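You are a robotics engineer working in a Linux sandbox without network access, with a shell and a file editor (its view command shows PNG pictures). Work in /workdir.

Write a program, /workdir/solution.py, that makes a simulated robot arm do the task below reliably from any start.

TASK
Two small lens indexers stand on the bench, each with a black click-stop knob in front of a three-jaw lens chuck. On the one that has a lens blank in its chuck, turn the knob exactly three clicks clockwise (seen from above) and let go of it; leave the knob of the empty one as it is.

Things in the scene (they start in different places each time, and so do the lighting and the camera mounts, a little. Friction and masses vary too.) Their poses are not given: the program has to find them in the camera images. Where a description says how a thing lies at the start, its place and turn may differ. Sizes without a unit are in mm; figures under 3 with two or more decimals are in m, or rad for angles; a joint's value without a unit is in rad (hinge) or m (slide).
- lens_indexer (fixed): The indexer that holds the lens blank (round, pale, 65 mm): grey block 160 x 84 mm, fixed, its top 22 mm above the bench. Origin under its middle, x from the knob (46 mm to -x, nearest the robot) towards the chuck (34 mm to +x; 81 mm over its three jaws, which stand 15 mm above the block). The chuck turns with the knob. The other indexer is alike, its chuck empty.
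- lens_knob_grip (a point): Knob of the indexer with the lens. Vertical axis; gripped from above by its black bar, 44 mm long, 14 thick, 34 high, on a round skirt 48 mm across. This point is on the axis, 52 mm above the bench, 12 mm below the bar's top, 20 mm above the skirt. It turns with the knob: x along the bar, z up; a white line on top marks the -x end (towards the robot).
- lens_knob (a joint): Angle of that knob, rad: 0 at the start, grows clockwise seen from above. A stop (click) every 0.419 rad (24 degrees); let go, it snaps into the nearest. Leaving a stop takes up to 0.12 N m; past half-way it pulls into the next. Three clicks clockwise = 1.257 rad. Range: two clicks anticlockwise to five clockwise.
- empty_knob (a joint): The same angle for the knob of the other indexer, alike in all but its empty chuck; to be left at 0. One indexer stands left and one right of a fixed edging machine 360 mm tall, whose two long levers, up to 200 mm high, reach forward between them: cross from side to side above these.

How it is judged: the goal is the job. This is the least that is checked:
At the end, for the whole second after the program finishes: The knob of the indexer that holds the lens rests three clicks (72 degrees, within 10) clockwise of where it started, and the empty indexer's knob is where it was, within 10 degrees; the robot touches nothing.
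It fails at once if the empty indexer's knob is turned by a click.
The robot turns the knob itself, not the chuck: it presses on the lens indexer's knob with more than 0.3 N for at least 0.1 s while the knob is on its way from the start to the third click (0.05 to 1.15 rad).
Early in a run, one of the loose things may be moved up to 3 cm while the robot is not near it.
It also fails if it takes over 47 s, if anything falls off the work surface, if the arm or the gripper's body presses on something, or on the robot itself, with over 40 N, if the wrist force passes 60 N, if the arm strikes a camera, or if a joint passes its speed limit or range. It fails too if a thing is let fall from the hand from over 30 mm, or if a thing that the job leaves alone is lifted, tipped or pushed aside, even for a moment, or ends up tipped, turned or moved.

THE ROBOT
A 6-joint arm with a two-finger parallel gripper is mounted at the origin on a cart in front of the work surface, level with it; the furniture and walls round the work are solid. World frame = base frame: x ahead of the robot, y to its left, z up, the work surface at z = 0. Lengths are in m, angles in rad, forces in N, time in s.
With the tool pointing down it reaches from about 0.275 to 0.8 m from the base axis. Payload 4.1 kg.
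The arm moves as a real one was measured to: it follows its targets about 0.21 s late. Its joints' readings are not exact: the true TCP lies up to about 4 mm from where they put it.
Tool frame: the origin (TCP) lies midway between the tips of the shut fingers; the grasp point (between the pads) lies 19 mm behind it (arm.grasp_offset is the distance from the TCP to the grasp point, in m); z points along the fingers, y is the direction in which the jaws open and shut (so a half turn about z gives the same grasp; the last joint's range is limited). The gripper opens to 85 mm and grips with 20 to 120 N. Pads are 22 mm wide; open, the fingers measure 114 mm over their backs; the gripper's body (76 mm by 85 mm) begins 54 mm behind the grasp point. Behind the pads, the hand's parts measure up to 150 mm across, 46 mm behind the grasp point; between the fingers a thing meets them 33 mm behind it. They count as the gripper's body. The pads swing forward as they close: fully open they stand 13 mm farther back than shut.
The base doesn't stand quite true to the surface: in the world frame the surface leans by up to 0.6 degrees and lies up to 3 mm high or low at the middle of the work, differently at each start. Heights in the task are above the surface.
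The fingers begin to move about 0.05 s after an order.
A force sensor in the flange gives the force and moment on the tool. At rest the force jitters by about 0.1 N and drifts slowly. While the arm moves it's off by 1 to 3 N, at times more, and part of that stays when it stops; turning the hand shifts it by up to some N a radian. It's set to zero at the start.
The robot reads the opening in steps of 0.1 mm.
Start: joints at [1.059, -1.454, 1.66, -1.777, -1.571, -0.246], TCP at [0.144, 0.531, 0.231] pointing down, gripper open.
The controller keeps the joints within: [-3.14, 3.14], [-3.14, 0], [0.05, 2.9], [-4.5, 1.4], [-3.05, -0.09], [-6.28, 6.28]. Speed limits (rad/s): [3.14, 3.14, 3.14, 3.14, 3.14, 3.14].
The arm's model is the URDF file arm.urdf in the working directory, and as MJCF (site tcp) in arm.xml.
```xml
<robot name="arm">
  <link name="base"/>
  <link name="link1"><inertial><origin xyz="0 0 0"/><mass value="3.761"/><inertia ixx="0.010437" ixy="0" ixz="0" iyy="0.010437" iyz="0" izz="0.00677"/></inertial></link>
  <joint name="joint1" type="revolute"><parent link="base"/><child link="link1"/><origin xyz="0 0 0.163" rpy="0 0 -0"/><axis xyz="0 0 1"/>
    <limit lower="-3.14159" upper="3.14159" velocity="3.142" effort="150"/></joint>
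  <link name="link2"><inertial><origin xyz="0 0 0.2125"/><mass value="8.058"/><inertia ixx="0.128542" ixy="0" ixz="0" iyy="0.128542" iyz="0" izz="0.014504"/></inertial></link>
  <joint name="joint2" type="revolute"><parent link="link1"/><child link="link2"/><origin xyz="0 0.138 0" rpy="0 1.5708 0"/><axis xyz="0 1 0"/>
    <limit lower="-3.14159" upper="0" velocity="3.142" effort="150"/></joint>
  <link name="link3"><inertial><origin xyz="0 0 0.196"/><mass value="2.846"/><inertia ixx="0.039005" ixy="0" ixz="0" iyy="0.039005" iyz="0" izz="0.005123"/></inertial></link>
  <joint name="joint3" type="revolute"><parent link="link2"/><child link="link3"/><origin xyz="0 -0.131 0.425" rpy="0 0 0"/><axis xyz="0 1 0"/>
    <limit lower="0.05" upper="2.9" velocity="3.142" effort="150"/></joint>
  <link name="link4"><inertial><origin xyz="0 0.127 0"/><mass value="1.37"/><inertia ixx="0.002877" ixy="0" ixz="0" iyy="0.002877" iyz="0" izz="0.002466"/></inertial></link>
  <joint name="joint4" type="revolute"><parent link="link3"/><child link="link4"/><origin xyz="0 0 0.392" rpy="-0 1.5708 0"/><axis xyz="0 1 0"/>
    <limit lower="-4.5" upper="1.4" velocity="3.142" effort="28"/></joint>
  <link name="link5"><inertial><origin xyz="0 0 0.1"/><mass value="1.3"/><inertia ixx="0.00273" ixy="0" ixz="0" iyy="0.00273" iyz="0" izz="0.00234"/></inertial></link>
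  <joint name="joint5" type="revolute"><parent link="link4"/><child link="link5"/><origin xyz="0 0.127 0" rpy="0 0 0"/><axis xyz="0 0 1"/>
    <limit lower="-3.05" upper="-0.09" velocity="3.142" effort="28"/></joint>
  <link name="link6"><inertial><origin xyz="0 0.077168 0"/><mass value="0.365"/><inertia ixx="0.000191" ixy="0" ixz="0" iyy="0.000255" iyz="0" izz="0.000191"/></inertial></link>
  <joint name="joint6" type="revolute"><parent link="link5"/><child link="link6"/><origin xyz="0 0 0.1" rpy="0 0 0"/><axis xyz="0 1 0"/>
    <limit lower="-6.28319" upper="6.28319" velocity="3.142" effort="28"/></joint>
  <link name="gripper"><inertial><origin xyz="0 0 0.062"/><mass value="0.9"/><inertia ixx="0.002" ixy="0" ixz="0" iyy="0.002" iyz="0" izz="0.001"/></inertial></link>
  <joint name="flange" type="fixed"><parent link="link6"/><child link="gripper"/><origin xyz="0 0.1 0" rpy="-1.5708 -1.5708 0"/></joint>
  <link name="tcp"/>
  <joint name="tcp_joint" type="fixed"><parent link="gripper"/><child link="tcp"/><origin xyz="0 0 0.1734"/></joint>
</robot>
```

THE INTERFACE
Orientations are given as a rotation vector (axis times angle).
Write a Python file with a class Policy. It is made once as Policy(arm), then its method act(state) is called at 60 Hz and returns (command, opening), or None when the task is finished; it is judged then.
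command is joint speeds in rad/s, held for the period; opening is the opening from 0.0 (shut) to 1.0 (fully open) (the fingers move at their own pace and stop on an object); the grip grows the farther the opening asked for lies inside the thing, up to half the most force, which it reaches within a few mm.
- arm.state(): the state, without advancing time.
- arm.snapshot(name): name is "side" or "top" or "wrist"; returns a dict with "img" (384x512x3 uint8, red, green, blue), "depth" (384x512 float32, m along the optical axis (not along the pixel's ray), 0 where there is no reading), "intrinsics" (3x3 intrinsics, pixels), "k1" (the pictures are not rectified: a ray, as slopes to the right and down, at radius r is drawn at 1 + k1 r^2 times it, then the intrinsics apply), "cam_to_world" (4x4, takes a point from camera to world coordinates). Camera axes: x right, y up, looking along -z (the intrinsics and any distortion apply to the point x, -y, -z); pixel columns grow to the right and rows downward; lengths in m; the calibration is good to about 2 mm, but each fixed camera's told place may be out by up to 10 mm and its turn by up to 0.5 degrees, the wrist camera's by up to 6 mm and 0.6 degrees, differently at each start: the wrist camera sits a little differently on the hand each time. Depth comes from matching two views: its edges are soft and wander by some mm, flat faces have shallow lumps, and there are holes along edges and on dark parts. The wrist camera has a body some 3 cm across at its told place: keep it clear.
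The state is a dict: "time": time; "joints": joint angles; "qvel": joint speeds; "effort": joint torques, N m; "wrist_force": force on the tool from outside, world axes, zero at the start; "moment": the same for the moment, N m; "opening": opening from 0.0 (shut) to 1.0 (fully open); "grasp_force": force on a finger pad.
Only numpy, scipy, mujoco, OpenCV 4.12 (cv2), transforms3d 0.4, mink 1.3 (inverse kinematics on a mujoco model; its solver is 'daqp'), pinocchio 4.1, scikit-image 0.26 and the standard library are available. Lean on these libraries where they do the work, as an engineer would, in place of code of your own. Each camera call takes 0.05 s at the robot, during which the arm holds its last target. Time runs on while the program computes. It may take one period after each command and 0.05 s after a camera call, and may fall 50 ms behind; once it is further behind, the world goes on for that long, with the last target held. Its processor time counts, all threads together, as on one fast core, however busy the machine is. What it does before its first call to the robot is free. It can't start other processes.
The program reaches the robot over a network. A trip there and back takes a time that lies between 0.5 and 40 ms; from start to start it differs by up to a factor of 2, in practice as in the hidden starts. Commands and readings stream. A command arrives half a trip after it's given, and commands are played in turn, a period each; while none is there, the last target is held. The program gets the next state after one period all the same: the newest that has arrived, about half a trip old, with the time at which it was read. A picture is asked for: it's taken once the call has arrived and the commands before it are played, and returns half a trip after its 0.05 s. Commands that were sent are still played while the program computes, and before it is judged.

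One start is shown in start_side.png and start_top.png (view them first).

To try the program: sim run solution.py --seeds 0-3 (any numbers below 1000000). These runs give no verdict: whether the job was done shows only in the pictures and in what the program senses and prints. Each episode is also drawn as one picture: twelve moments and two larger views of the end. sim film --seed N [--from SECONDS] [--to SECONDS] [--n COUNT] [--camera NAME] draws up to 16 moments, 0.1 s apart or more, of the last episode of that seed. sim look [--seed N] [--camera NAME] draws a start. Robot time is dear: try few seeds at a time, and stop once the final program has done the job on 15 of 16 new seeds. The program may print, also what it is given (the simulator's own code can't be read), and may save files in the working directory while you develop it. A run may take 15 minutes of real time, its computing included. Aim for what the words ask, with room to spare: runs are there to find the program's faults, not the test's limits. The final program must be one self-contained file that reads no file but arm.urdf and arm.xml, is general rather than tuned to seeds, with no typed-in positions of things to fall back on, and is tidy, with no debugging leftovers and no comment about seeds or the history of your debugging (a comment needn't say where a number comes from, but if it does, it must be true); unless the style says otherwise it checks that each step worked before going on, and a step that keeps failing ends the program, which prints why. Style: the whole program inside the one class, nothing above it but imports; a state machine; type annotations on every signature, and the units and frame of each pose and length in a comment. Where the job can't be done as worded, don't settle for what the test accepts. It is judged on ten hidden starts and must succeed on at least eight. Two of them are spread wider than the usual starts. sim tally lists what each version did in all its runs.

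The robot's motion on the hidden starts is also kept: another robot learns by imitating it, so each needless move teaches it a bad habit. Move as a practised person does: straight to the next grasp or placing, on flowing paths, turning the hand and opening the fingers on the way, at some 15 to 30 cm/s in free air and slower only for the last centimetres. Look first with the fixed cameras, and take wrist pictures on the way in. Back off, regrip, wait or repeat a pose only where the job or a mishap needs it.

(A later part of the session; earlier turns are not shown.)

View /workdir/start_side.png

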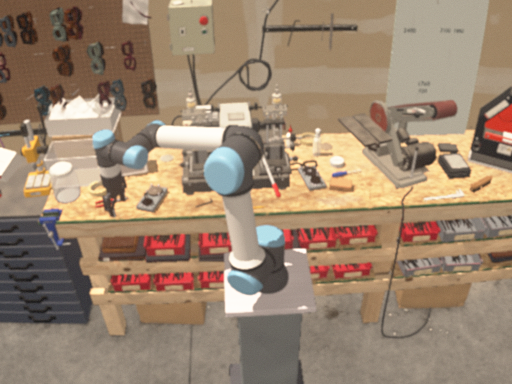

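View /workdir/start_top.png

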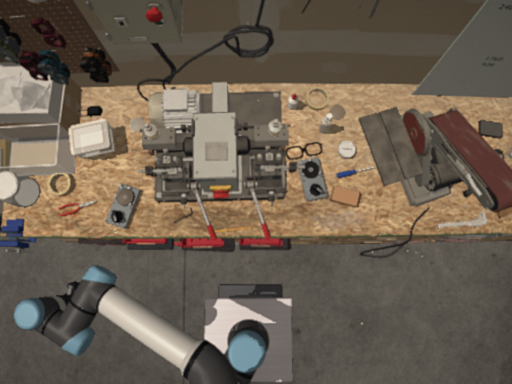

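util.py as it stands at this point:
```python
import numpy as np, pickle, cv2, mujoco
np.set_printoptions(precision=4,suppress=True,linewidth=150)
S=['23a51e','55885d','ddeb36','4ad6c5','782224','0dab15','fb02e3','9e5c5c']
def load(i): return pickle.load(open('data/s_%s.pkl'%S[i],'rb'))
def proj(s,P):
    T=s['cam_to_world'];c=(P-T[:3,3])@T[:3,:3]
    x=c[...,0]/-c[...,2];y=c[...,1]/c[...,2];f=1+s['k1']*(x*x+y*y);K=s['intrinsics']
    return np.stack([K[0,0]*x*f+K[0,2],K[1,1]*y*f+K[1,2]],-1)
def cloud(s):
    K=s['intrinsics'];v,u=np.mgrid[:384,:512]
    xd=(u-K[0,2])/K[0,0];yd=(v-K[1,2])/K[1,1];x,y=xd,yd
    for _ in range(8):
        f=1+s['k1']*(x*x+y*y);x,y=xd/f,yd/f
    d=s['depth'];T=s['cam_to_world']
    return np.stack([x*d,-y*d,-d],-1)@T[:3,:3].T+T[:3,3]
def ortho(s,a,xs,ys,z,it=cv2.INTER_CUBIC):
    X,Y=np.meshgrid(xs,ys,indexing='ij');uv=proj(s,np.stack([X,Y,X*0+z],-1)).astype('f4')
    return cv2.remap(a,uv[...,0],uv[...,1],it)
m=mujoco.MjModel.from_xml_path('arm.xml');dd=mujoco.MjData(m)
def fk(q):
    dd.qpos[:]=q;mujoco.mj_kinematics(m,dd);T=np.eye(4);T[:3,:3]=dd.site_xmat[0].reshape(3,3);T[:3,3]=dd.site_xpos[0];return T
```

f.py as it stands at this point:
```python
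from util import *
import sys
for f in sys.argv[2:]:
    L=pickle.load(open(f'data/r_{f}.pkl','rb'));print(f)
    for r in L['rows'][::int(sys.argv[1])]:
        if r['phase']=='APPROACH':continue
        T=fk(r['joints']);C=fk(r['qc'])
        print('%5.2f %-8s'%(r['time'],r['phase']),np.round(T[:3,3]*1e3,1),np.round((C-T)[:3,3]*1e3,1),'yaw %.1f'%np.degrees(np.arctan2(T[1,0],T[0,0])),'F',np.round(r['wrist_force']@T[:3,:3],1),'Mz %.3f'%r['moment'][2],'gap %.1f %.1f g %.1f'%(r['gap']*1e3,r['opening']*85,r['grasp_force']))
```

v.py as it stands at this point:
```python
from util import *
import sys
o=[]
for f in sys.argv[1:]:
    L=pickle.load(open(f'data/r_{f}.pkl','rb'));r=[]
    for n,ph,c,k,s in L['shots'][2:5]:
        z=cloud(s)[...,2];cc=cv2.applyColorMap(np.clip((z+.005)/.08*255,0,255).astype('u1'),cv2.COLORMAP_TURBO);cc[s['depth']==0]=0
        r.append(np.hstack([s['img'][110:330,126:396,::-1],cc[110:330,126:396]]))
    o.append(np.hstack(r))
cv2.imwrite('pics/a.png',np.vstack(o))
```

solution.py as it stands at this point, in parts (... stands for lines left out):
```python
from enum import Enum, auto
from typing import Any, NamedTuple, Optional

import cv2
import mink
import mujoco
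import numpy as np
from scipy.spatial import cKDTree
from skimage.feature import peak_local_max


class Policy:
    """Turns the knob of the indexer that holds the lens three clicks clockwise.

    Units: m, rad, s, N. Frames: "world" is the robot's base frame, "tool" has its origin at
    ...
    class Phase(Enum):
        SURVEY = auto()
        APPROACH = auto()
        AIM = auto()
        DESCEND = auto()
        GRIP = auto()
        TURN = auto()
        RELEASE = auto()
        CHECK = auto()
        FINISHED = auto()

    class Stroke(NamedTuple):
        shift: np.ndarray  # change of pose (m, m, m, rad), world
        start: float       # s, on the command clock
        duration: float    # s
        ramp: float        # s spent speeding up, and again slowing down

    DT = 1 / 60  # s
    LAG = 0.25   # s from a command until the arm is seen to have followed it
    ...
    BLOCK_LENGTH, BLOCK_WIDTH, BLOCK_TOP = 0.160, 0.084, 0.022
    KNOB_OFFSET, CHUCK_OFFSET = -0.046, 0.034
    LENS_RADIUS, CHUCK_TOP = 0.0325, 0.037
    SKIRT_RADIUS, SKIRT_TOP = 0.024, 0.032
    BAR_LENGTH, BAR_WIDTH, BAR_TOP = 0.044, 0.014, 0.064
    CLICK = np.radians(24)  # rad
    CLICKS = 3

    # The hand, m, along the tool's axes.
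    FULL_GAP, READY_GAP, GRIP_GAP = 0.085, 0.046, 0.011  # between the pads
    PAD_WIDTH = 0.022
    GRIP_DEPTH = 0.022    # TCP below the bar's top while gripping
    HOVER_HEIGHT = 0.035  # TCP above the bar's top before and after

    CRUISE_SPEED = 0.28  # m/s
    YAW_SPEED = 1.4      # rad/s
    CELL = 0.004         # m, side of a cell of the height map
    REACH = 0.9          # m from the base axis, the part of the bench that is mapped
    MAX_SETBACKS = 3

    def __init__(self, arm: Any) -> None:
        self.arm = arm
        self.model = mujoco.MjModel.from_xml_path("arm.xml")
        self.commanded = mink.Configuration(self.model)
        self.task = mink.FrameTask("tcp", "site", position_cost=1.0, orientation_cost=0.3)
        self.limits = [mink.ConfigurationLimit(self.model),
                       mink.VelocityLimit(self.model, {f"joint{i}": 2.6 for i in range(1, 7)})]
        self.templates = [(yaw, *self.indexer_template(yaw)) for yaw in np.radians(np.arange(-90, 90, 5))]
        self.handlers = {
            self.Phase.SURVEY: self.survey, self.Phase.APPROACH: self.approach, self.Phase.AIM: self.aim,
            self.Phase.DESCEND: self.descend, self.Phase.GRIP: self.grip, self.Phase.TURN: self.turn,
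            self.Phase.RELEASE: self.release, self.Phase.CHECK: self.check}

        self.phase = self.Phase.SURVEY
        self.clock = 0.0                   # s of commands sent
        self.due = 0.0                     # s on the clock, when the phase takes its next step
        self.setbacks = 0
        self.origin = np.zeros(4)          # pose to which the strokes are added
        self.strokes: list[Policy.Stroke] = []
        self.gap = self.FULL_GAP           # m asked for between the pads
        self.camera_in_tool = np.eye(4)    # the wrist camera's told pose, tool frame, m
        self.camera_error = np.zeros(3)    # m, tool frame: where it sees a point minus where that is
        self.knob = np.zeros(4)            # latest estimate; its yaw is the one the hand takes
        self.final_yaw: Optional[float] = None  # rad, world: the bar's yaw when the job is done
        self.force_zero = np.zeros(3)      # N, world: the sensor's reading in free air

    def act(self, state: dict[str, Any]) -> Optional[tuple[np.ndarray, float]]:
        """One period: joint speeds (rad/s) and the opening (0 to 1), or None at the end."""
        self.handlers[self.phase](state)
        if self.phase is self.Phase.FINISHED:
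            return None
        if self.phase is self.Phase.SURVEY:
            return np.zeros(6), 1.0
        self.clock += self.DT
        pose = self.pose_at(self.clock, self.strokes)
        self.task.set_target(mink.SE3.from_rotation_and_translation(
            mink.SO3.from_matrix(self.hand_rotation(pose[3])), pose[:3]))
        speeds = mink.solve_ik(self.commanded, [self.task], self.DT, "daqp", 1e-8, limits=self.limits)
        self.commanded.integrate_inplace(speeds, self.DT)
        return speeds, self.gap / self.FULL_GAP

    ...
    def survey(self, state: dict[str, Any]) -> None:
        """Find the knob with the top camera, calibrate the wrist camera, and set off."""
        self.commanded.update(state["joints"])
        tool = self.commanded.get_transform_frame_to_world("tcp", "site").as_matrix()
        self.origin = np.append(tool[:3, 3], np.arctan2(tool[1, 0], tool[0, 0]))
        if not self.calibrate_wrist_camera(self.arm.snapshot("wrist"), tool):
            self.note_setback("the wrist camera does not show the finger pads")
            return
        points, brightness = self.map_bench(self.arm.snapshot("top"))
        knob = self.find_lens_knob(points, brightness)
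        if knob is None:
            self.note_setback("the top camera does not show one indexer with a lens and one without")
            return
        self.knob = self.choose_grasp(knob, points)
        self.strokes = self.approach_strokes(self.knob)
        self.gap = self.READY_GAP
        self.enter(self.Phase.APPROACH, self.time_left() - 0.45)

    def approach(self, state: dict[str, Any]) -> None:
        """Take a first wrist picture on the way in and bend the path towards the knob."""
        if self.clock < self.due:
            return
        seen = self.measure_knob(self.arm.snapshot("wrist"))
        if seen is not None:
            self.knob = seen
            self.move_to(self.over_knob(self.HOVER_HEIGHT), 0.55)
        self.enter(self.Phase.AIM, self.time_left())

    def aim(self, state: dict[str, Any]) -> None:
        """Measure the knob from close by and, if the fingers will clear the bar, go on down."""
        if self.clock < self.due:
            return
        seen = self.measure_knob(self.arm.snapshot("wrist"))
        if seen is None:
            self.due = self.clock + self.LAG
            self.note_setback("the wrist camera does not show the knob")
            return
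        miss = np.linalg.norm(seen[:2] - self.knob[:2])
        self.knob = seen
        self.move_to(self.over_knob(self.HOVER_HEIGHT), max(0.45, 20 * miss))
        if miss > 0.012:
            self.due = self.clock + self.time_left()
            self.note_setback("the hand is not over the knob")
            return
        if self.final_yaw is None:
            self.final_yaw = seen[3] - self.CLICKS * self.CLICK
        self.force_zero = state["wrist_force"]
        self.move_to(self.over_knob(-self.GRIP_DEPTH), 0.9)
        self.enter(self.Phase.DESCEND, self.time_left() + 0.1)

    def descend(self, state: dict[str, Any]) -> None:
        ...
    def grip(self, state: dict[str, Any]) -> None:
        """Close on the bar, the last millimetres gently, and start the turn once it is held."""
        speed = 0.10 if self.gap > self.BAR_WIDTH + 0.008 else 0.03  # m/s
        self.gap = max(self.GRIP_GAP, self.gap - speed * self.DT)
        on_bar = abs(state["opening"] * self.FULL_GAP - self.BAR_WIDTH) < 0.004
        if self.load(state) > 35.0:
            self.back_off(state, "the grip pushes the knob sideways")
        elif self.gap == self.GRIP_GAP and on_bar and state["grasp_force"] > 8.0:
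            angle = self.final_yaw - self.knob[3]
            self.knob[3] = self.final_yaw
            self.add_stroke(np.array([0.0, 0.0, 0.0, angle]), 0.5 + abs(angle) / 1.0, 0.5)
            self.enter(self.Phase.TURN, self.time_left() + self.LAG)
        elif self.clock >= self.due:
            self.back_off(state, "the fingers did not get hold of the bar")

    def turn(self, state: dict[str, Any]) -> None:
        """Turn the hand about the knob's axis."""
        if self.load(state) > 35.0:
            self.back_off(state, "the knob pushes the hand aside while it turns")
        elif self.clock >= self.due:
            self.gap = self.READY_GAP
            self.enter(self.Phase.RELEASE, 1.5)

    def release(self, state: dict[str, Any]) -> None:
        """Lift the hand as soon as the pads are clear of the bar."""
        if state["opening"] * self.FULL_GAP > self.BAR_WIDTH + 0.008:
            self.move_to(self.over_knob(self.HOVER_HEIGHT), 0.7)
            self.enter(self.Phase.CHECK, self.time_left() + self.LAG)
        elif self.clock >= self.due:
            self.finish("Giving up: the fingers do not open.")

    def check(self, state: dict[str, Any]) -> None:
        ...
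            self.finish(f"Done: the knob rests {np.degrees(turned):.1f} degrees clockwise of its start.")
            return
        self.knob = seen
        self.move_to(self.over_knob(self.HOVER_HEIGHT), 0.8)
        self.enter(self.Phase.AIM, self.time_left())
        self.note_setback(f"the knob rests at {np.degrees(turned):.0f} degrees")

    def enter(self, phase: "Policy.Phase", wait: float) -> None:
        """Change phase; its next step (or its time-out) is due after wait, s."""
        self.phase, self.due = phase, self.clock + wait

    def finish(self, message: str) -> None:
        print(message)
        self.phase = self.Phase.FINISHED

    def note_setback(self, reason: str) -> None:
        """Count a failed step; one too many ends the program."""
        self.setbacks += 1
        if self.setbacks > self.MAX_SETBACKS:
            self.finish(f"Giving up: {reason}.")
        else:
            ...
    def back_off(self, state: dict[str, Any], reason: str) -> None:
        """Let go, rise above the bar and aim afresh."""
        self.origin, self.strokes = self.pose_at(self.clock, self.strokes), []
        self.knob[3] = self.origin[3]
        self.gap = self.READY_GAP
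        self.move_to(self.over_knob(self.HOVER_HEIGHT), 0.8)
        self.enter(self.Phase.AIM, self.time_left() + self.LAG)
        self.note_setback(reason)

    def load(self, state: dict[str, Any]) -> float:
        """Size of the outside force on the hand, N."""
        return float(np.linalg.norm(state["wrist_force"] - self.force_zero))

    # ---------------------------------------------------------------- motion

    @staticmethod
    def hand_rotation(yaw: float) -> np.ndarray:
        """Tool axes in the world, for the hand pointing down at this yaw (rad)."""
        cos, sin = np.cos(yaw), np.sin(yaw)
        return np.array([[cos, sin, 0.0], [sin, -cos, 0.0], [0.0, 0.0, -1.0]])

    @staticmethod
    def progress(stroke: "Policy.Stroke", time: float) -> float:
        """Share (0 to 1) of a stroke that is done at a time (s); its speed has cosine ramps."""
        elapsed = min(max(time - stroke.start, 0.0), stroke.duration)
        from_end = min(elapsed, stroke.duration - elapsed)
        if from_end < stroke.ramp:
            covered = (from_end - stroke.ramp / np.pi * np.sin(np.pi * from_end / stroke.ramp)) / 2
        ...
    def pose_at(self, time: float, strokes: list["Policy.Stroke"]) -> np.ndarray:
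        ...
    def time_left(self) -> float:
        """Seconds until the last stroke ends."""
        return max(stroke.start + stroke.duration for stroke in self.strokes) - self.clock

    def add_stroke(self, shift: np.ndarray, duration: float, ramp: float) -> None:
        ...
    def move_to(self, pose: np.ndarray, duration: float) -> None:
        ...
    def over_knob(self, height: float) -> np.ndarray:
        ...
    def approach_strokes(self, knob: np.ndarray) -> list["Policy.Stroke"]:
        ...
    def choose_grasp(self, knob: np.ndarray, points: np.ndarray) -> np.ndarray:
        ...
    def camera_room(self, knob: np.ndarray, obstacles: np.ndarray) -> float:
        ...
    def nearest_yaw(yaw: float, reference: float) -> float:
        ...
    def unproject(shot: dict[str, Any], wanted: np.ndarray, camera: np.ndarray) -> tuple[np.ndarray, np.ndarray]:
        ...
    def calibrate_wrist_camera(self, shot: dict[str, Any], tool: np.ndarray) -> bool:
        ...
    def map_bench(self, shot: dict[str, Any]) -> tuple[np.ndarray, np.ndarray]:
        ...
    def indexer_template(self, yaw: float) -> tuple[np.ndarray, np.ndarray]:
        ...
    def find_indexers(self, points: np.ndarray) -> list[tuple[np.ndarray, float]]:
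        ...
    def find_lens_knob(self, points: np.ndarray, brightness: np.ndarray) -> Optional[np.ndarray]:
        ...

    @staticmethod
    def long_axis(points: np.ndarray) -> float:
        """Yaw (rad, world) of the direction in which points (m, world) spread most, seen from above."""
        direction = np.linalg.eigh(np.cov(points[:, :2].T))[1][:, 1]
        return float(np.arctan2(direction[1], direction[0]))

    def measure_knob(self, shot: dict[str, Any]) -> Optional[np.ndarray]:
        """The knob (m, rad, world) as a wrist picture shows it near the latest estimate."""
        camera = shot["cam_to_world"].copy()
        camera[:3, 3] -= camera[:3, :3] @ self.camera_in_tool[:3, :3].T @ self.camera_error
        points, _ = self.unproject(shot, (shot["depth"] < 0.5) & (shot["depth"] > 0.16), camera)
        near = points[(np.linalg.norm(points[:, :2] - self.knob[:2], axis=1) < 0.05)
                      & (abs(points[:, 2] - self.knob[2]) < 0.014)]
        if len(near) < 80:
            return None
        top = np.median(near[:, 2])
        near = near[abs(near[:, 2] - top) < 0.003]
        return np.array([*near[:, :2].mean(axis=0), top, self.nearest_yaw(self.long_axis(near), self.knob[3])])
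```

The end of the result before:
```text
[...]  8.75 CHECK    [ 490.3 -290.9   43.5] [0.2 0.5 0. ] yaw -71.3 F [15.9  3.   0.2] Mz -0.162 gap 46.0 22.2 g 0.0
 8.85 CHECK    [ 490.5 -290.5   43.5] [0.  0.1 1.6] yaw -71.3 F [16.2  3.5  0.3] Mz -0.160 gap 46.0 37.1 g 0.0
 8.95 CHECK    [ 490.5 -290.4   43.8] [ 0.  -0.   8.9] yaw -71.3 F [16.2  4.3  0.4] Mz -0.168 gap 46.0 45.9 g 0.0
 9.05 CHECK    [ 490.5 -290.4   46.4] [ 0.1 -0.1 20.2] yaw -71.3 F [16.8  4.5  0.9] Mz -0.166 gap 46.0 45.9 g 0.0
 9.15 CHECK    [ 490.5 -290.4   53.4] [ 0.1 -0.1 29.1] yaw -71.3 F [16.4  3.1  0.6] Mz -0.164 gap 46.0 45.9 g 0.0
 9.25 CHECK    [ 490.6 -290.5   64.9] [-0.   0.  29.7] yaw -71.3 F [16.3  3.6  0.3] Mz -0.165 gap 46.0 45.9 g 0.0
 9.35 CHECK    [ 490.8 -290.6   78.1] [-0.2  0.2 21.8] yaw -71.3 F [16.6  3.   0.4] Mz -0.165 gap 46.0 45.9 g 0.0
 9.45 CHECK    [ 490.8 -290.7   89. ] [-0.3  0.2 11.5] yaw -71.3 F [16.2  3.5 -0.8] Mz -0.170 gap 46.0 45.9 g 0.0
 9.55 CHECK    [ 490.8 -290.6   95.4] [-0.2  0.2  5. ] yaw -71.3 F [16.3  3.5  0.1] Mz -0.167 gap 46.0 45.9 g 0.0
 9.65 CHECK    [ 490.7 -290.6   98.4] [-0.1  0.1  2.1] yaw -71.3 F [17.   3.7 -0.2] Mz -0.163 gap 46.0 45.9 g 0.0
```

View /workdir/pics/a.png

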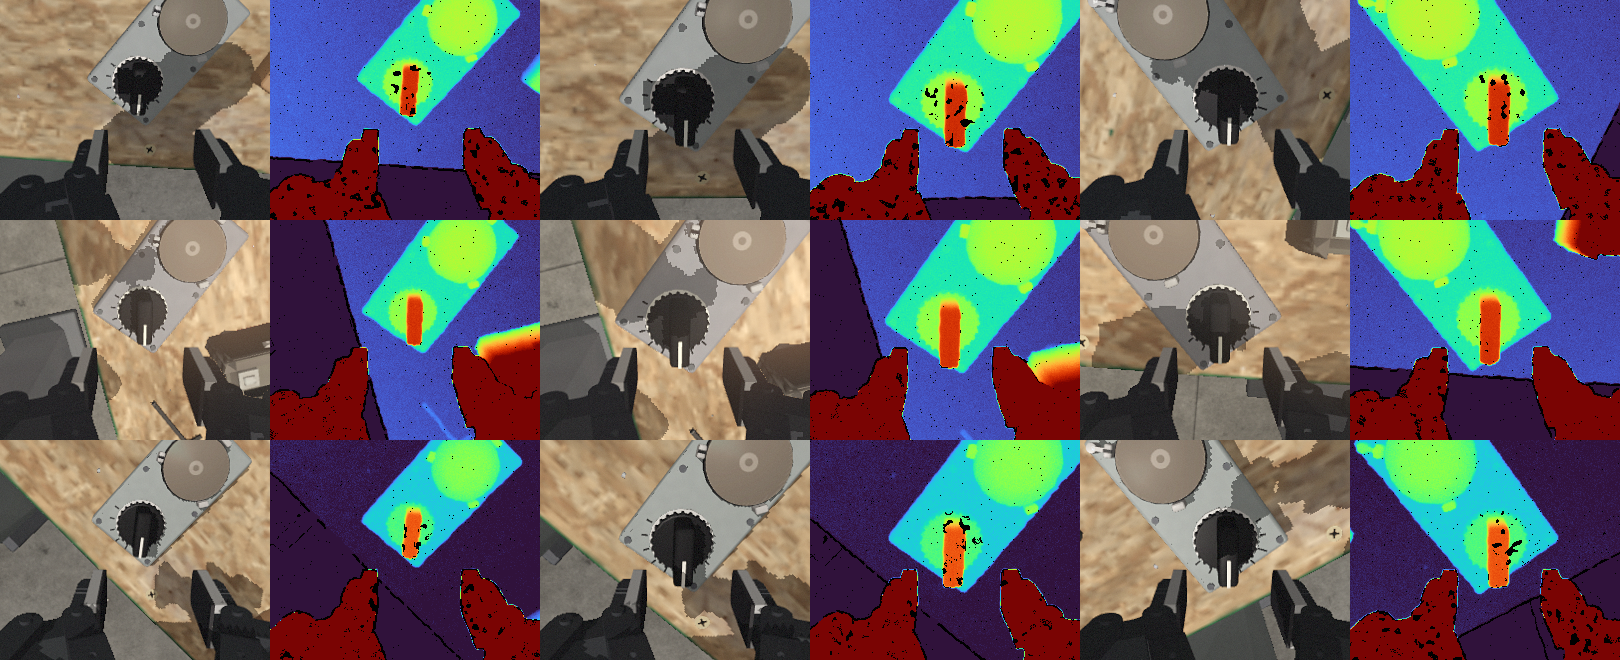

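```bash
cd /workdir; python - <<'E'
s=open('solution.py').read()
i=s.index('    def measure_knob(')
s=s[:i]+'''    def measure_knob(self, shot: dict[str, Any]) -> Optional[np.ndarray]:
        """The knob (m, rad, world) as a wrist picture shows it near the latest estimate."""
        camera = shot["cam_to_world"].copy()
        camera[:3, 3] -= camera[:3, :3] @ self.camera_in_tool[:3, :3].T @ self.camera_error
        points, _ = self.unproject(shot, (shot["depth"] > self.FINGER_RANGE) & (shot["depth"] < 0.5), camera)
        points = points[(np.linalg.norm(points[:, :2] - self.knob[:2], axis=1) < 0.07)
                        & (points[:, 2] < self.knob[2] + 0.016)]
        on_top = self.bar_top_points(points)
        if on_top is None:
            return None
        top = np.median(on_top[:, 2])
        guess = np.append(on_top[:, :2].mean(axis=0), self.nearest_yaw(self.long_axis(on_top), self.knob[3]))

        # Slide the points along their rays to the level of the top: the bar's outline must part
        # those that were at that level from those below it, whatever holes the depth has.
        eye = camera[:3, 3]
        level = eye[:2] + (points[:, :2] - eye[:2]) * ((top - eye[2]) / (points[:, 2:] - eye[2]))
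        near = abs(self.outside_bar(guess, level)) < 0.007
        level, is_top = level[near], points[near, 2] > top - 0.003
        fit = least_squares(lambda bar: expit(-self.outside_bar(bar, level) / 0.001) - is_top, guess,
                            x_scale=[0.001, 0.001, 0.05], ftol=1e-4, max_nfev=15)
        if np.mean(abs(fit.fun) > 0.5) > 0.25:
            return None
        return np.array([fit.x[0], fit.x[1], top, fit.x[2]])

    def bar_top_points(self, points: np.ndarray) -> Optional[np.ndarray]:
        """Those of the points (m, world) that form the largest patch at the height of the bar's top."""
        high = points[abs(points[:, 2] - self.knob[2]) < 0.014]
        if len(high) < 80:
            return None
        cells = tuple(((high[:, :2] - high[:, :2].min(axis=0)) / self.CELL).astype(int).T)
        occupied = np.zeros((cells[0].max() + 1, cells[1].max() + 1), np.uint8)
        occupied[cells] = 1
        patches = cv2.connectedComponents(occupied)[1][cells]
        found = []
        for patch in np.flatnonzero(np.bincount(patches) >= 80):
            members = high[patches == patch]
            level = members[abs(members[:, 2] - np.percentile(members[:, 2], 70)) < 0.003]
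            spread = np.percentile(np.linalg.norm(level[:, :2] - level[:, :2].mean(axis=0), axis=1), 95)
            if abs(spread - self.BAR_LENGTH / 2) < 0.009:
                found.append(level)
        return max(found, key=len, default=None)

    def outside_bar(self, bar: np.ndarray, places: np.ndarray) -> np.ndarray:
        """How far (m; negative inside) places (x, y in m, world) lie outside the outline of a bar
        at (x, y, yaw) (m, rad, world)."""
        cos, sin = np.cos(bar[2]), np.sin(bar[2])
        local = (places - bar[:2]) @ np.array([[cos, -sin], [sin, cos]])
        return np.maximum(abs(local[:, 0]) - self.BAR_LENGTH / 2, abs(local[:, 1]) - self.BAR_WIDTH / 2)
'''
s=s.replace("from scipy.spatial import cKDTree\n","from scipy.optimize import least_squares\nfrom scipy.special import expit\n")
s=s.replace("    PAD_WIDTH = 0.022\n","    PAD_WIDTH = 0.022\n    FINGER_RANGE = 0.165  # depth in a wrist picture within which it shows the hand itself\n")
open('solution.py','w').write(s)
E
cat > m.py <<'E'
from util import *
import sys,solution,time
p=solution.Policy(None);o=[]
for f in sys.argv[1:]:
    L=pickle.load(open(f'data/r_{f}.pkl','rb'));p.camera_error=L['err'];p.camera_in_tool=L['cit'];r=[];E=[]
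    for n,ph,c,k,s in L['shots'][2:5]:
        p.knob=k;t=time.process_time();e=p.measure_knob(s);t=time.process_time()-t;E.append(e)
        s=dict(s);T=s['cam_to_world'].copy();T[:3,3]-=T[:3,:3]@p.camera_in_tool[:3,:3].T@p.camera_error;s['cam_to_world']=T
        a=np.arange(120,-120,-1)*.00025;A,B=np.meshgrid(a,a,indexing='ij');c,sn=np.cos(e[3]),np.sin(e[3])
        uv=proj(s,np.stack([e[0]+A*c-B*sn,e[1]+A*sn+B*c,A*0+e[2]],-1)).astype('f4')
        im=cv2.remap(s['img'][...,::-1].copy(),uv[...,0],uv[...,1],cv2.INTER_CUBIC);im=(255*(im/255)**.5).astype('u1')
        z=cloud(s)[...,2];cc=cv2.applyColorMap(np.clip((z-e[2]+.045)/.05*255,0,255).astype('u1'),cv2.COLORMAP_TURBO);cc[s['depth']==0]=0
        cc=cv2.remap(cc,uv[...,0],uv[...,1],cv2.INTER_NEAREST)
        for x in (im,cc): cv2.rectangle(x,(92,32),(148,208),(0,255,0))
        r+=[im,cc];print(f,ph,e*[1e3,1e3,1e3,57.3],round(t*1e3))
    R=lambda a:np.array([[np.cos(a),-np.sin(a)],[np.sin(a),np.cos(a)]])
    print('  bias',np.linalg.solve(R(E[2][3])-R(E[1][3]),E[2][:2]-E[1][:2])*1e3)
    o.append(np.hstack(r))
cv2.imwrite('pics/a.png',np.vstack(o))
E
OMP_NUM_THREADS=1 python m.py bc0ae1 f9842a 497d02
```

View /workdir/pics/a.png

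```text
bc0ae1 APPROACH [ 489.0321 -289.7602   65.3381    0.2594] 27
bc0ae1 AIM [ 489.3516 -290.4359   65.57      0.0744] 22
bc0ae1 CHECK [ 489.8085 -291.6103   65.4661  -71.0301] 20
  bias [0.5944 0.9061]
f9842a APPROACH [442.0844 382.7597  64.6027  77.2276] 15
f9842a AIM [442.2183 382.5485  64.5727  77.0651] 17
f9842a CHECK [443.376  382.3379  64.5341   4.6402] 17
  bias [0.7757 0.6247]
497d02 APPROACH [ 452.133  -231.1486   59.2867   43.0798] 18
497d02 AIM [ 452.6574 -230.5635   59.6223   41.7906] 20
497d02 CHECK [ 452.5091 -231.7874   59.6635  -30.3393] 19
  bias [ 1.0217 -0.229 ]
```

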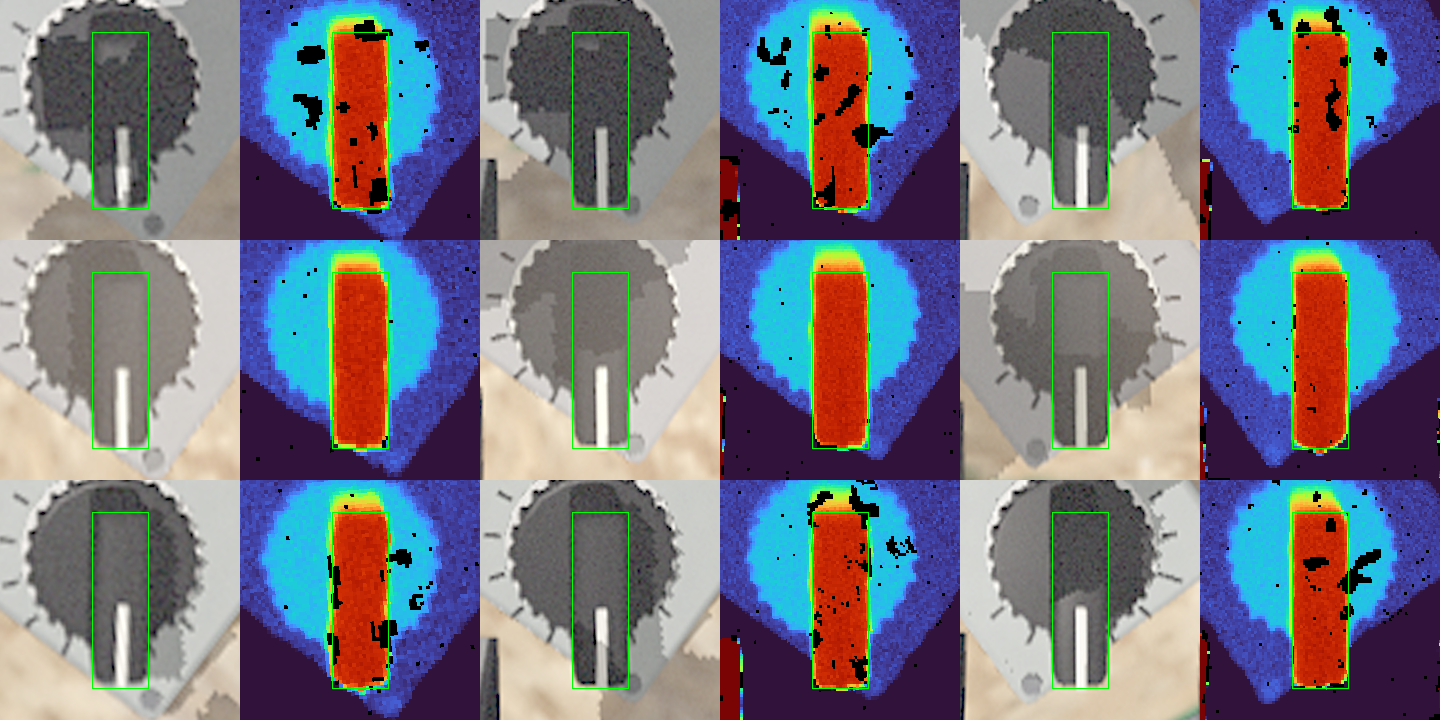

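```bash
cd /workdir; python - <<'E'
s=open('solution.py').read()
def R(a,b):
    global s
    assert s.count(a)==1,a
    s=s.replace(a,b)
R("        CHECK = auto()\n","        CHECK = auto()\n        STOP = auto()\n")
R("self.Phase.CHECK: self.check}","self.Phase.CHECK: self.check, self.Phase.STOP: self.stop}")
R("        self.commanded = mink.Configuration(self.model)\n","        self.commanded = mink.Configuration(self.model)\n        self.measured = mink.Configuration(self.model)\n")
R("""        self.commanded.update(state["joints"])
        tool = self.commanded.get_transform_frame_to_world("tcp", "site").as_matrix()
        self.origin = np.append(tool[:3, 3], np.arctan2(tool[1, 0], tool[0, 0]))
        if not self.calibrate_wrist_camera(self.arm.snapshot("wrist"), tool):
""","""        self.commanded.update(state["joints"])
        tool = self.measured_tool(state)
        self.origin = np.append(tool[:3, 3], np.arctan2(tool[1, 0], tool[0, 0]))
        if not self.calibrate_wrist_camera(self.arm.snapshot("wrist"), tool):
""")
R("self.enter(self.Phase.APPROACH, self.time_left() - 0.45)","self.enter(self.Phase.APPROACH, self.time_left() - 0.9)")
R("""            self.move_to(self.over_knob(self.HOVER_HEIGHT), 0.55)
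        self.enter(self.Phase.AIM, self.time_left())
""","""            self.move_to(self.over_knob(self.HOVER_HEIGHT), 0.6)
        self.enter(self.Phase.AIM, self.time_left() - 0.42)
""")
R("""        self.move_to(self.over_knob(-self.GRIP_DEPTH), 0.9)
""","""        self.move_to(self.over_knob(-self.GRIP_DEPTH), 1.0)
""")
R("""        speed = 0.10 if""","""        if self.gap < self.BAR_WIDTH + 0.004:
            self.give_way(state)
        speed = 0.10 if""")
R('''        """Turn the hand about the knob's axis."""
''','''        """Turn the hand about the knob's axis."""
        self.give_way(state)
''')
R('''            self.finish("Giving up: the fingers do not open.")''','''            self.finish("Giving up: the fingers do not open.")''')
R('''    def enter(self, phase''','''    def stop(self, state: dict[str, Any]) -> None:
        """After giving up, let the motion under way run out."""
        if self.clock >= self.due:
            self.phase = self.Phase.FINISHED

    def enter(self, phase''')
R('''    def finish(self, message: str) -> None:
        print(message)
        self.phase = self.Phase.FINISHED
''','''    def finish(self, message: str) -> None:
        """Print the outcome and end the program once the arm is at rest."""
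        print(message)
        self.enter(self.Phase.STOP, self.time_left() + self.LAG)
''')
R('''        """After giving up, let the motion under way run out."""''','''        """Let any motion that is under way run out."""''')
R("return max(stroke.start + stroke.duration for stroke in self.strokes) - self.clock","return max((stroke.start + stroke.duration for stroke in self.strokes), default=0.0) - self.clock")
R('''        """Seconds until the last stroke ends."""''','''        """Seconds until the last stroke ends (negative once it has)."""''')
R('''        self.origin, self.strokes = self.pose_at(self.clock, self.strokes), []
        self.knob[3] = self.origin[3]
''','''        tool = self.measured_tool(state)
        self.knob[3] = self.nearest_yaw(np.arctan2(tool[1, 0], tool[0, 0]), self.knob[3])
        self.origin, self.strokes = np.append(tool[:3, 3], self.knob[3]), []
''')
R('''    @staticmethod
    def hand_rotation(''','''    def measured_tool(self, state: dict[str, Any]) -> np.ndarray:
        """The tool's pose (4x4, m, world) by the joint readings."""
        self.measured.update(state["joints"])
        return self.measured.get_transform_frame_to_world("tcp", "site").as_matrix()

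    def give_way(self, state: dict[str, Any]) -> None:
        """Let the target follow the arm where the knob pushes it sideways, which centres the hand
        on the knob's axis. Unlike the force reading, the deflection stays true as the hand turns."""
        deflection = self.measured_tool(state)[:2, 3] - self.pose_at(self.clock, self.strokes)[:2]
        shift = deflection * self.DT / self.YIELD_TIME
        self.origin[:2] += shift
        self.knob[:2] += shift

    @staticmethod
    def hand_rotation(''')
R("    CELL = 0.004 ","    YIELD_TIME = 0.2     # s, time constant of giving way to the knob\n    CELL = 0.004 ")
R("self.knob[2] + 0.016","self.knob[2] + 0.02")
R("self.knob[2]) < 0.014]","self.knob[2]) < 0.02]")
R("members[:, 2], 70)","members[:, 2], 85)")
R("form the largest patch at the height of the bar's top.","form a level patch of the bar's size and height.")
R("""        if self.phase is self.Phase.SURVEY:
            return np.zeros(6), 1.0
""","""        if self.phase is self.Phase.SURVEY:
            return np.zeros(6), 1.0
""")
open('solution.py','w').write(s)
E
cat solution.py wrap.py > dev.py; sim run dev.py --seeds 2-5
```

```text
seed 2: ran (10.37 s, 0.22 s of it while the program computed)
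  peaks (forces smoothed over 0.04 s; joint_speed as a share of its limit): {'wrist_N': 8.45, 'joint_speed': 0.32}
  printed:
    Done: the knob rests 72.8 degrees clockwise of its start.
    data/r_497d02.pkl camerr [-4.7  0.   0. ] top [ 459. -228.   64.   48.]
    APP [ 451.7 -231.6   59.3   42.8] 16ms | AIM [ 452.3 -231.1   59.3   42.4] 20ms | CHE [ 452.8 -231.9   59.7  -30.4] 20ms
seed 3: ran (8.72 s, 0.23 s of it while the program computed)
  peaks (forces smoothed over 0.04 s; joint_speed as a share of its limit): {'wrist_N': 5.92, 'joint_speed': 0.32}
  printed:
    Done: the knob rests 71.9 degrees clockwise of its start.
    data/r_cceff4.pkl camerr [ 0.2 -0.4  0. ] top [473. 413.  64.  52.]
    APP [471.2 423.9  62.1  48.6] 16ms | AIM [471.9 424.1  62.9  47.5] 16ms | CHE [473.4 423.6  63.5 -24.5] 20ms
seed 4: ran (10.6 s, 0.23 s of it while the program computed)
  peaks (forces smoothed over 0.04 s; joint_speed as a share of its limit): {'wrist_N': 10.15, 'joint_speed': 0.32}
  printed:
    Done: the knob rests 71.8 degrees clockwise of its start.
    data/r_dae6c1.pkl camerr [ 1.1 -0.6  0. ] top [ 484. -281.   64.   16.]
    APP [ 494.6 -280.3   60.9   22.2] 16ms | AIM [ 494.8 -280.2   61.5   20.6] 20ms | CHE [ 495.7 -281.1   61.8  -51.2] 19ms
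seed 5: ran (8.56 s, 0.23 s of it while the program computed)
  peaks (forces smoothed over 0.04 s; joint_speed as a share of its limit): {'wrist_N': 5.68, 'joint_speed': 0.32}
  printed:
    Done: the knob rests 72.6 degrees clockwise of its start.
    data/r_1f9252.pkl camerr [3.8 0.8 0. ] top [451. 500.  64.  20.]
    APP [447.1 497.2  62.4  21.4] 15ms | AIM [447.5 497.3  62.9  22. ] 16ms | CHE [448.1 496.5  63.2 -50.6] 16ms
seed 2 drawn, picture: /workdir/pics/film_15_2.png
seed 3 drawn, picture: /workdir/pics/film_15_3.png
seed 4 drawn, picture: /workdir/pics/film_15_4.png
seed 5 drawn, picture: /workdir/pics/film_15_5.png
4 run
```

```bash
cd /workdir; cat > sp.py <<'E'
from util import *
import sys
for f in sys.argv[1:]:
    R=pickle.load(open(f'data/r_{f}.pkl','rb'))['rows'][::9];P=np.array([fk(r['joints'])[:3,3] for r in R]);t=np.array([r['time'] for r in R])
    v=np.linalg.norm(np.diff(P,axis=0),axis=1)/np.diff(t)
    print(' '.join('%s%d/z%d'%(r['phase'][:2].lower(),x*100,p[2]*1e3) for r,x,p in zip(R,v,P)))
E
python sp.py dae6c1 cceff4; python f.py 9 dae6c1 | tail -30; sim film --seed 3 --camera wrist --from 2 --to 7.7 --n 12
```

```text
ap0/z231 ap0/z231 ap5/z231 ap12/z231 ap20/z231 ap25/z231 ap27/z231 ap27/z231 ap27/z231 ap27/z231 ap27/z231 ap27/z231 ap27/z231 ap27/z231 ap27/z231 ap27/z231 ap27/z231 ap27/z231 ap27/z231 ap27/z231 ap28/z231 ap28/z231 ap27/z231 ai21/z226 ai18/z210 ai19/z190 ai16/z163 de11/z128 de9/z112 de9/z97 de10/z83 de9/z67 de5/z53 de2/z44 gr0/z40 gr0/z39 gr0/z39 gr0/z39 tu0/z39 tu0/z39 tu0/z39 tu0/z39 tu0/z39 tu0/z39 tu0/z39 tu0/z39 tu0/z39 tu0/z39 tu0/z39 tu0/z39 tu0/z39 tu0/z39 ch0/z39 ch1/z39 ch8/z42 ch12/z54 ch9/z74 ch3/z88
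ap0/z231 ap0/z231 ap5/z231 ap12/z231 ap20/z231 ap25/z231 ap27/z231 ap27/z231 ap27/z231 ap27/z231 ap23/z228 ai17/z215 ai18/z198 ai17/z174 de12/z137 de10/z119 de9/z103 de10/z89 de10/z74 de7/z58 de3/z47 gr0/z42 gr0/z41 gr0/z41 gr0/z40 tu0/z41 tu0/z41 tu0/z41 tu0/z41 tu0/z41 tu0/z41 tu0/z41 tu0/z41 tu0/z41 tu0/z41 tu0/z41 tu0/z41 tu0/z41 tu0/z41 re0/z41 ch0/z40 ch5/z42 ch12/z50 ch11/z68 ch5/z86
 4.81 DESCEND  [ 494.6 -280.3   97.4] [  0.1   0.2 -21.9] yaw 21.3 F [ 1.1 -2.8 -1. ] Mz -0.029 gap 46.0 45.9 g 0.0
 4.96 DESCEND  [ 494.8 -280.3   83.1] [ -0.1   0.1 -24.4] yaw 20.8 F [ 0.4 -4.2 -0.4] Mz -0.031 gap 46.0 45.9 g 0.0
 5.11 DESCEND  [ 494.9 -280.3   67.3] [ -0.1   0.1 -21.7] yaw 20.6 F [ 1.  -4.3  0.6] Mz -0.034 gap 46.0 45.9 g 0.0
 5.26 DESCEND  [ 494.8 -280.2   53.1] [ -0.    0.1 -13. ] yaw 20.6 F [ 1.5 -2.9  0. ] Mz -0.030 gap 46.0 45.9 g 0.0
 5.41 DESCEND  [ 494.8 -280.2   44.2] [ 0.   0.  -4.8] yaw 20.6 F [ 1.2 -4.   0.4] Mz -0.031 gap 46.0 45.9 g 0.0
 5.56 GRIP     [ 494.7 -280.2   40.8] [ 0.  -0.  -1.3] yaw 20.6 F [ 1.3 -4.1  0.1] Mz -0.028 gap 41.0 45.9 g 0.0
 5.71 GRIP     [ 494.7 -280.2   39.8] [ 0.  -0.  -0.3] yaw 20.6 F [ 1.3 -3.8 -0.3] Mz -0.028 gap 26.0 34.3 g 0.0
 5.86 GRIP     [ 494.7 -280.2   39.6] [ 0.  -0.  -0.1] yaw 20.6 F [ 0.9 -3.9  0.1] Mz -0.031 gap 18.0 20.5 g 0.0
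 6.01 GRIP     [ 494.8 -280.2   39.5] [-0.  0. -0.] yaw 20.6 F [ 1.1 -1.1 -0.4] Mz -0.037 gap 13.5 15.9 g 1.4
 6.16 TURN     [ 495.  -280.9   39.8] [-0.1  0.4 -0.3] yaw 20.5 F [2.3 3.7 2.6] Mz -0.030 gap 11.0 13.0 g 59.0
 6.31 TURN     [ 495.  -281.    39.8] [-0.1  0.3 -0.3] yaw 20.5 F [1.5 2.3 1. ] Mz -0.019 gap 11.0 13.0 g 59.1
 6.46 TURN     [ 495.  -281.1   39.7] [-0.   0.2 -0.3] yaw 19.4 F [ 0.4 -0.4 -0.9] Mz 0.011 gap 11.0 13.0 g 59.3
 6.61 TURN     [ 495.1 -281.1   39.7] [-0.   0.1 -0.2] yaw 15.6 F [ 0.6 -2.4 -2.6] Mz 0.091 gap 11.0 13.0 g 59.5
 6.76 TURN     [ 495.1 -281.2   39.7] [-0.   0.1 -0.2] yaw 9.1 F [ 0.1 -4.8 -2.4] Mz 0.012 gap 11.0 13.0 g 59.6
 6.91 TURN     [ 495.1 -281.2   39.7] [-0.   0.1 -0.2] yaw 1.1 F [ 0.3 -6.1 -3.8] Mz -0.098 gap 11.0 13.0 g 59.7
 7.06 TURN     [ 495.1 -281.3   39.7] [-0.   0.1 -0.2] yaw -7.4 F [-1.1 -5.5 -4.5] Mz 0.075 gap 11.0 13.0 g 59.7
 7.21 TURN     [ 495.1 -281.3   39.7] [-0.   0.  -0.2] yaw -15.9 F [-1.8 -5.8 -4.2] Mz -0.026 gap 11.0 13.0 g 59.8
 7.36 TURN     [ 495.1 -281.3   39.7] [-0.   0.  -0.2] yaw -24.5 F [-2.4 -6.8 -4.5] Mz -0.103 gap 11.0 13.0 g 59.8
 7.51 TURN     [ 495.2 -281.3   39.7] [-0.   0.  -0.2] yaw -33.1 F [-3.7 -6.8 -4.7] Mz 0.058 gap 11.0 13.0 g 59.8
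 7.66 TURN     [ 495.2 -281.4   39.7] [-0.   0.  -0.2] yaw -41.2 F [-5.1 -7.9 -5.4] Mz -0.089 gap 11.0 13.0 g 59.8
 7.81 TURN     [ 495.1 -281.4   39.7] [ 0.   0.  -0.2] yaw -47.1 F [-4.7 -7.1 -4.4] Mz -0.151 gap 11.0 13.0 g 59.8
 7.96 TURN     [ 495.1 -281.4   39.7] [ 0.   0.  -0.2] yaw -50.1 F [-6.6 -6.9 -5.1] Mz -0.112 gap 11.0 13.0 g 59.9
 8.11 TURN     [ 495.1 -281.4   39.7] [-0.   0.  -0.2] yaw -51.1 F [-6.2 -6.7 -5.1] Mz -0.088 gap 11.0 13.0 g 59.9
 8.26 CHECK    [ 495.1 -281.4   39.5] [ 0. -0. -0.] yaw -51.3 F [-3.2 -8.  -0.1] Mz -0.096 gap 46.0 22.5 g 0.0
 8.41 CHECK    [ 495.1 -281.4   39.6] [ 0.  -0.   4.5] yaw -51.4 F [-3.4 -7.3 -0.1] Mz -0.091 gap 46.0 44.6 g 0.0
 8.56 CHECK    [ 495.  -281.3   42.4] [ 0.1 -0.1 20.2] yaw -51.4 F [-3.2 -6.7  1.1] Mz -0.086 gap 46.0 45.9 g 0.0
 8.71 CHECK    [ 495.1 -281.4   54.7] [ 0.  -0.  30.6] yaw -51.4 F [-3.3 -7.6  0.6] Mz -0.091 gap 46.0 45.9 g 0.0
 8.86 CHECK    [ 495.3 -281.6   74.1] [-0.2  0.2 21.8] yaw -51.4 F [-3.1 -7.   0. ] Mz -0.091 gap 46.0 45.9 g 0.0
 9.01 CHECK    [ 495.4 -281.6   88.7] [-0.2  0.2  7.7] yaw -51.4 F [-2.7 -6.9  0. ] Mz -0.085 gap 46.0 45.9 g 0.0
 9.16 CHECK    [ 495.3 -281.5   94.4] [-0.1  0.1  2.1] yaw -51.4 F [-3.1 -7.2 -0.4] Mz -0.087 gap 46.0 45.9 g 0.0
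picture: /workdir/pics/part_0_3.png
```

View /workdir/pics/part_0_3.png

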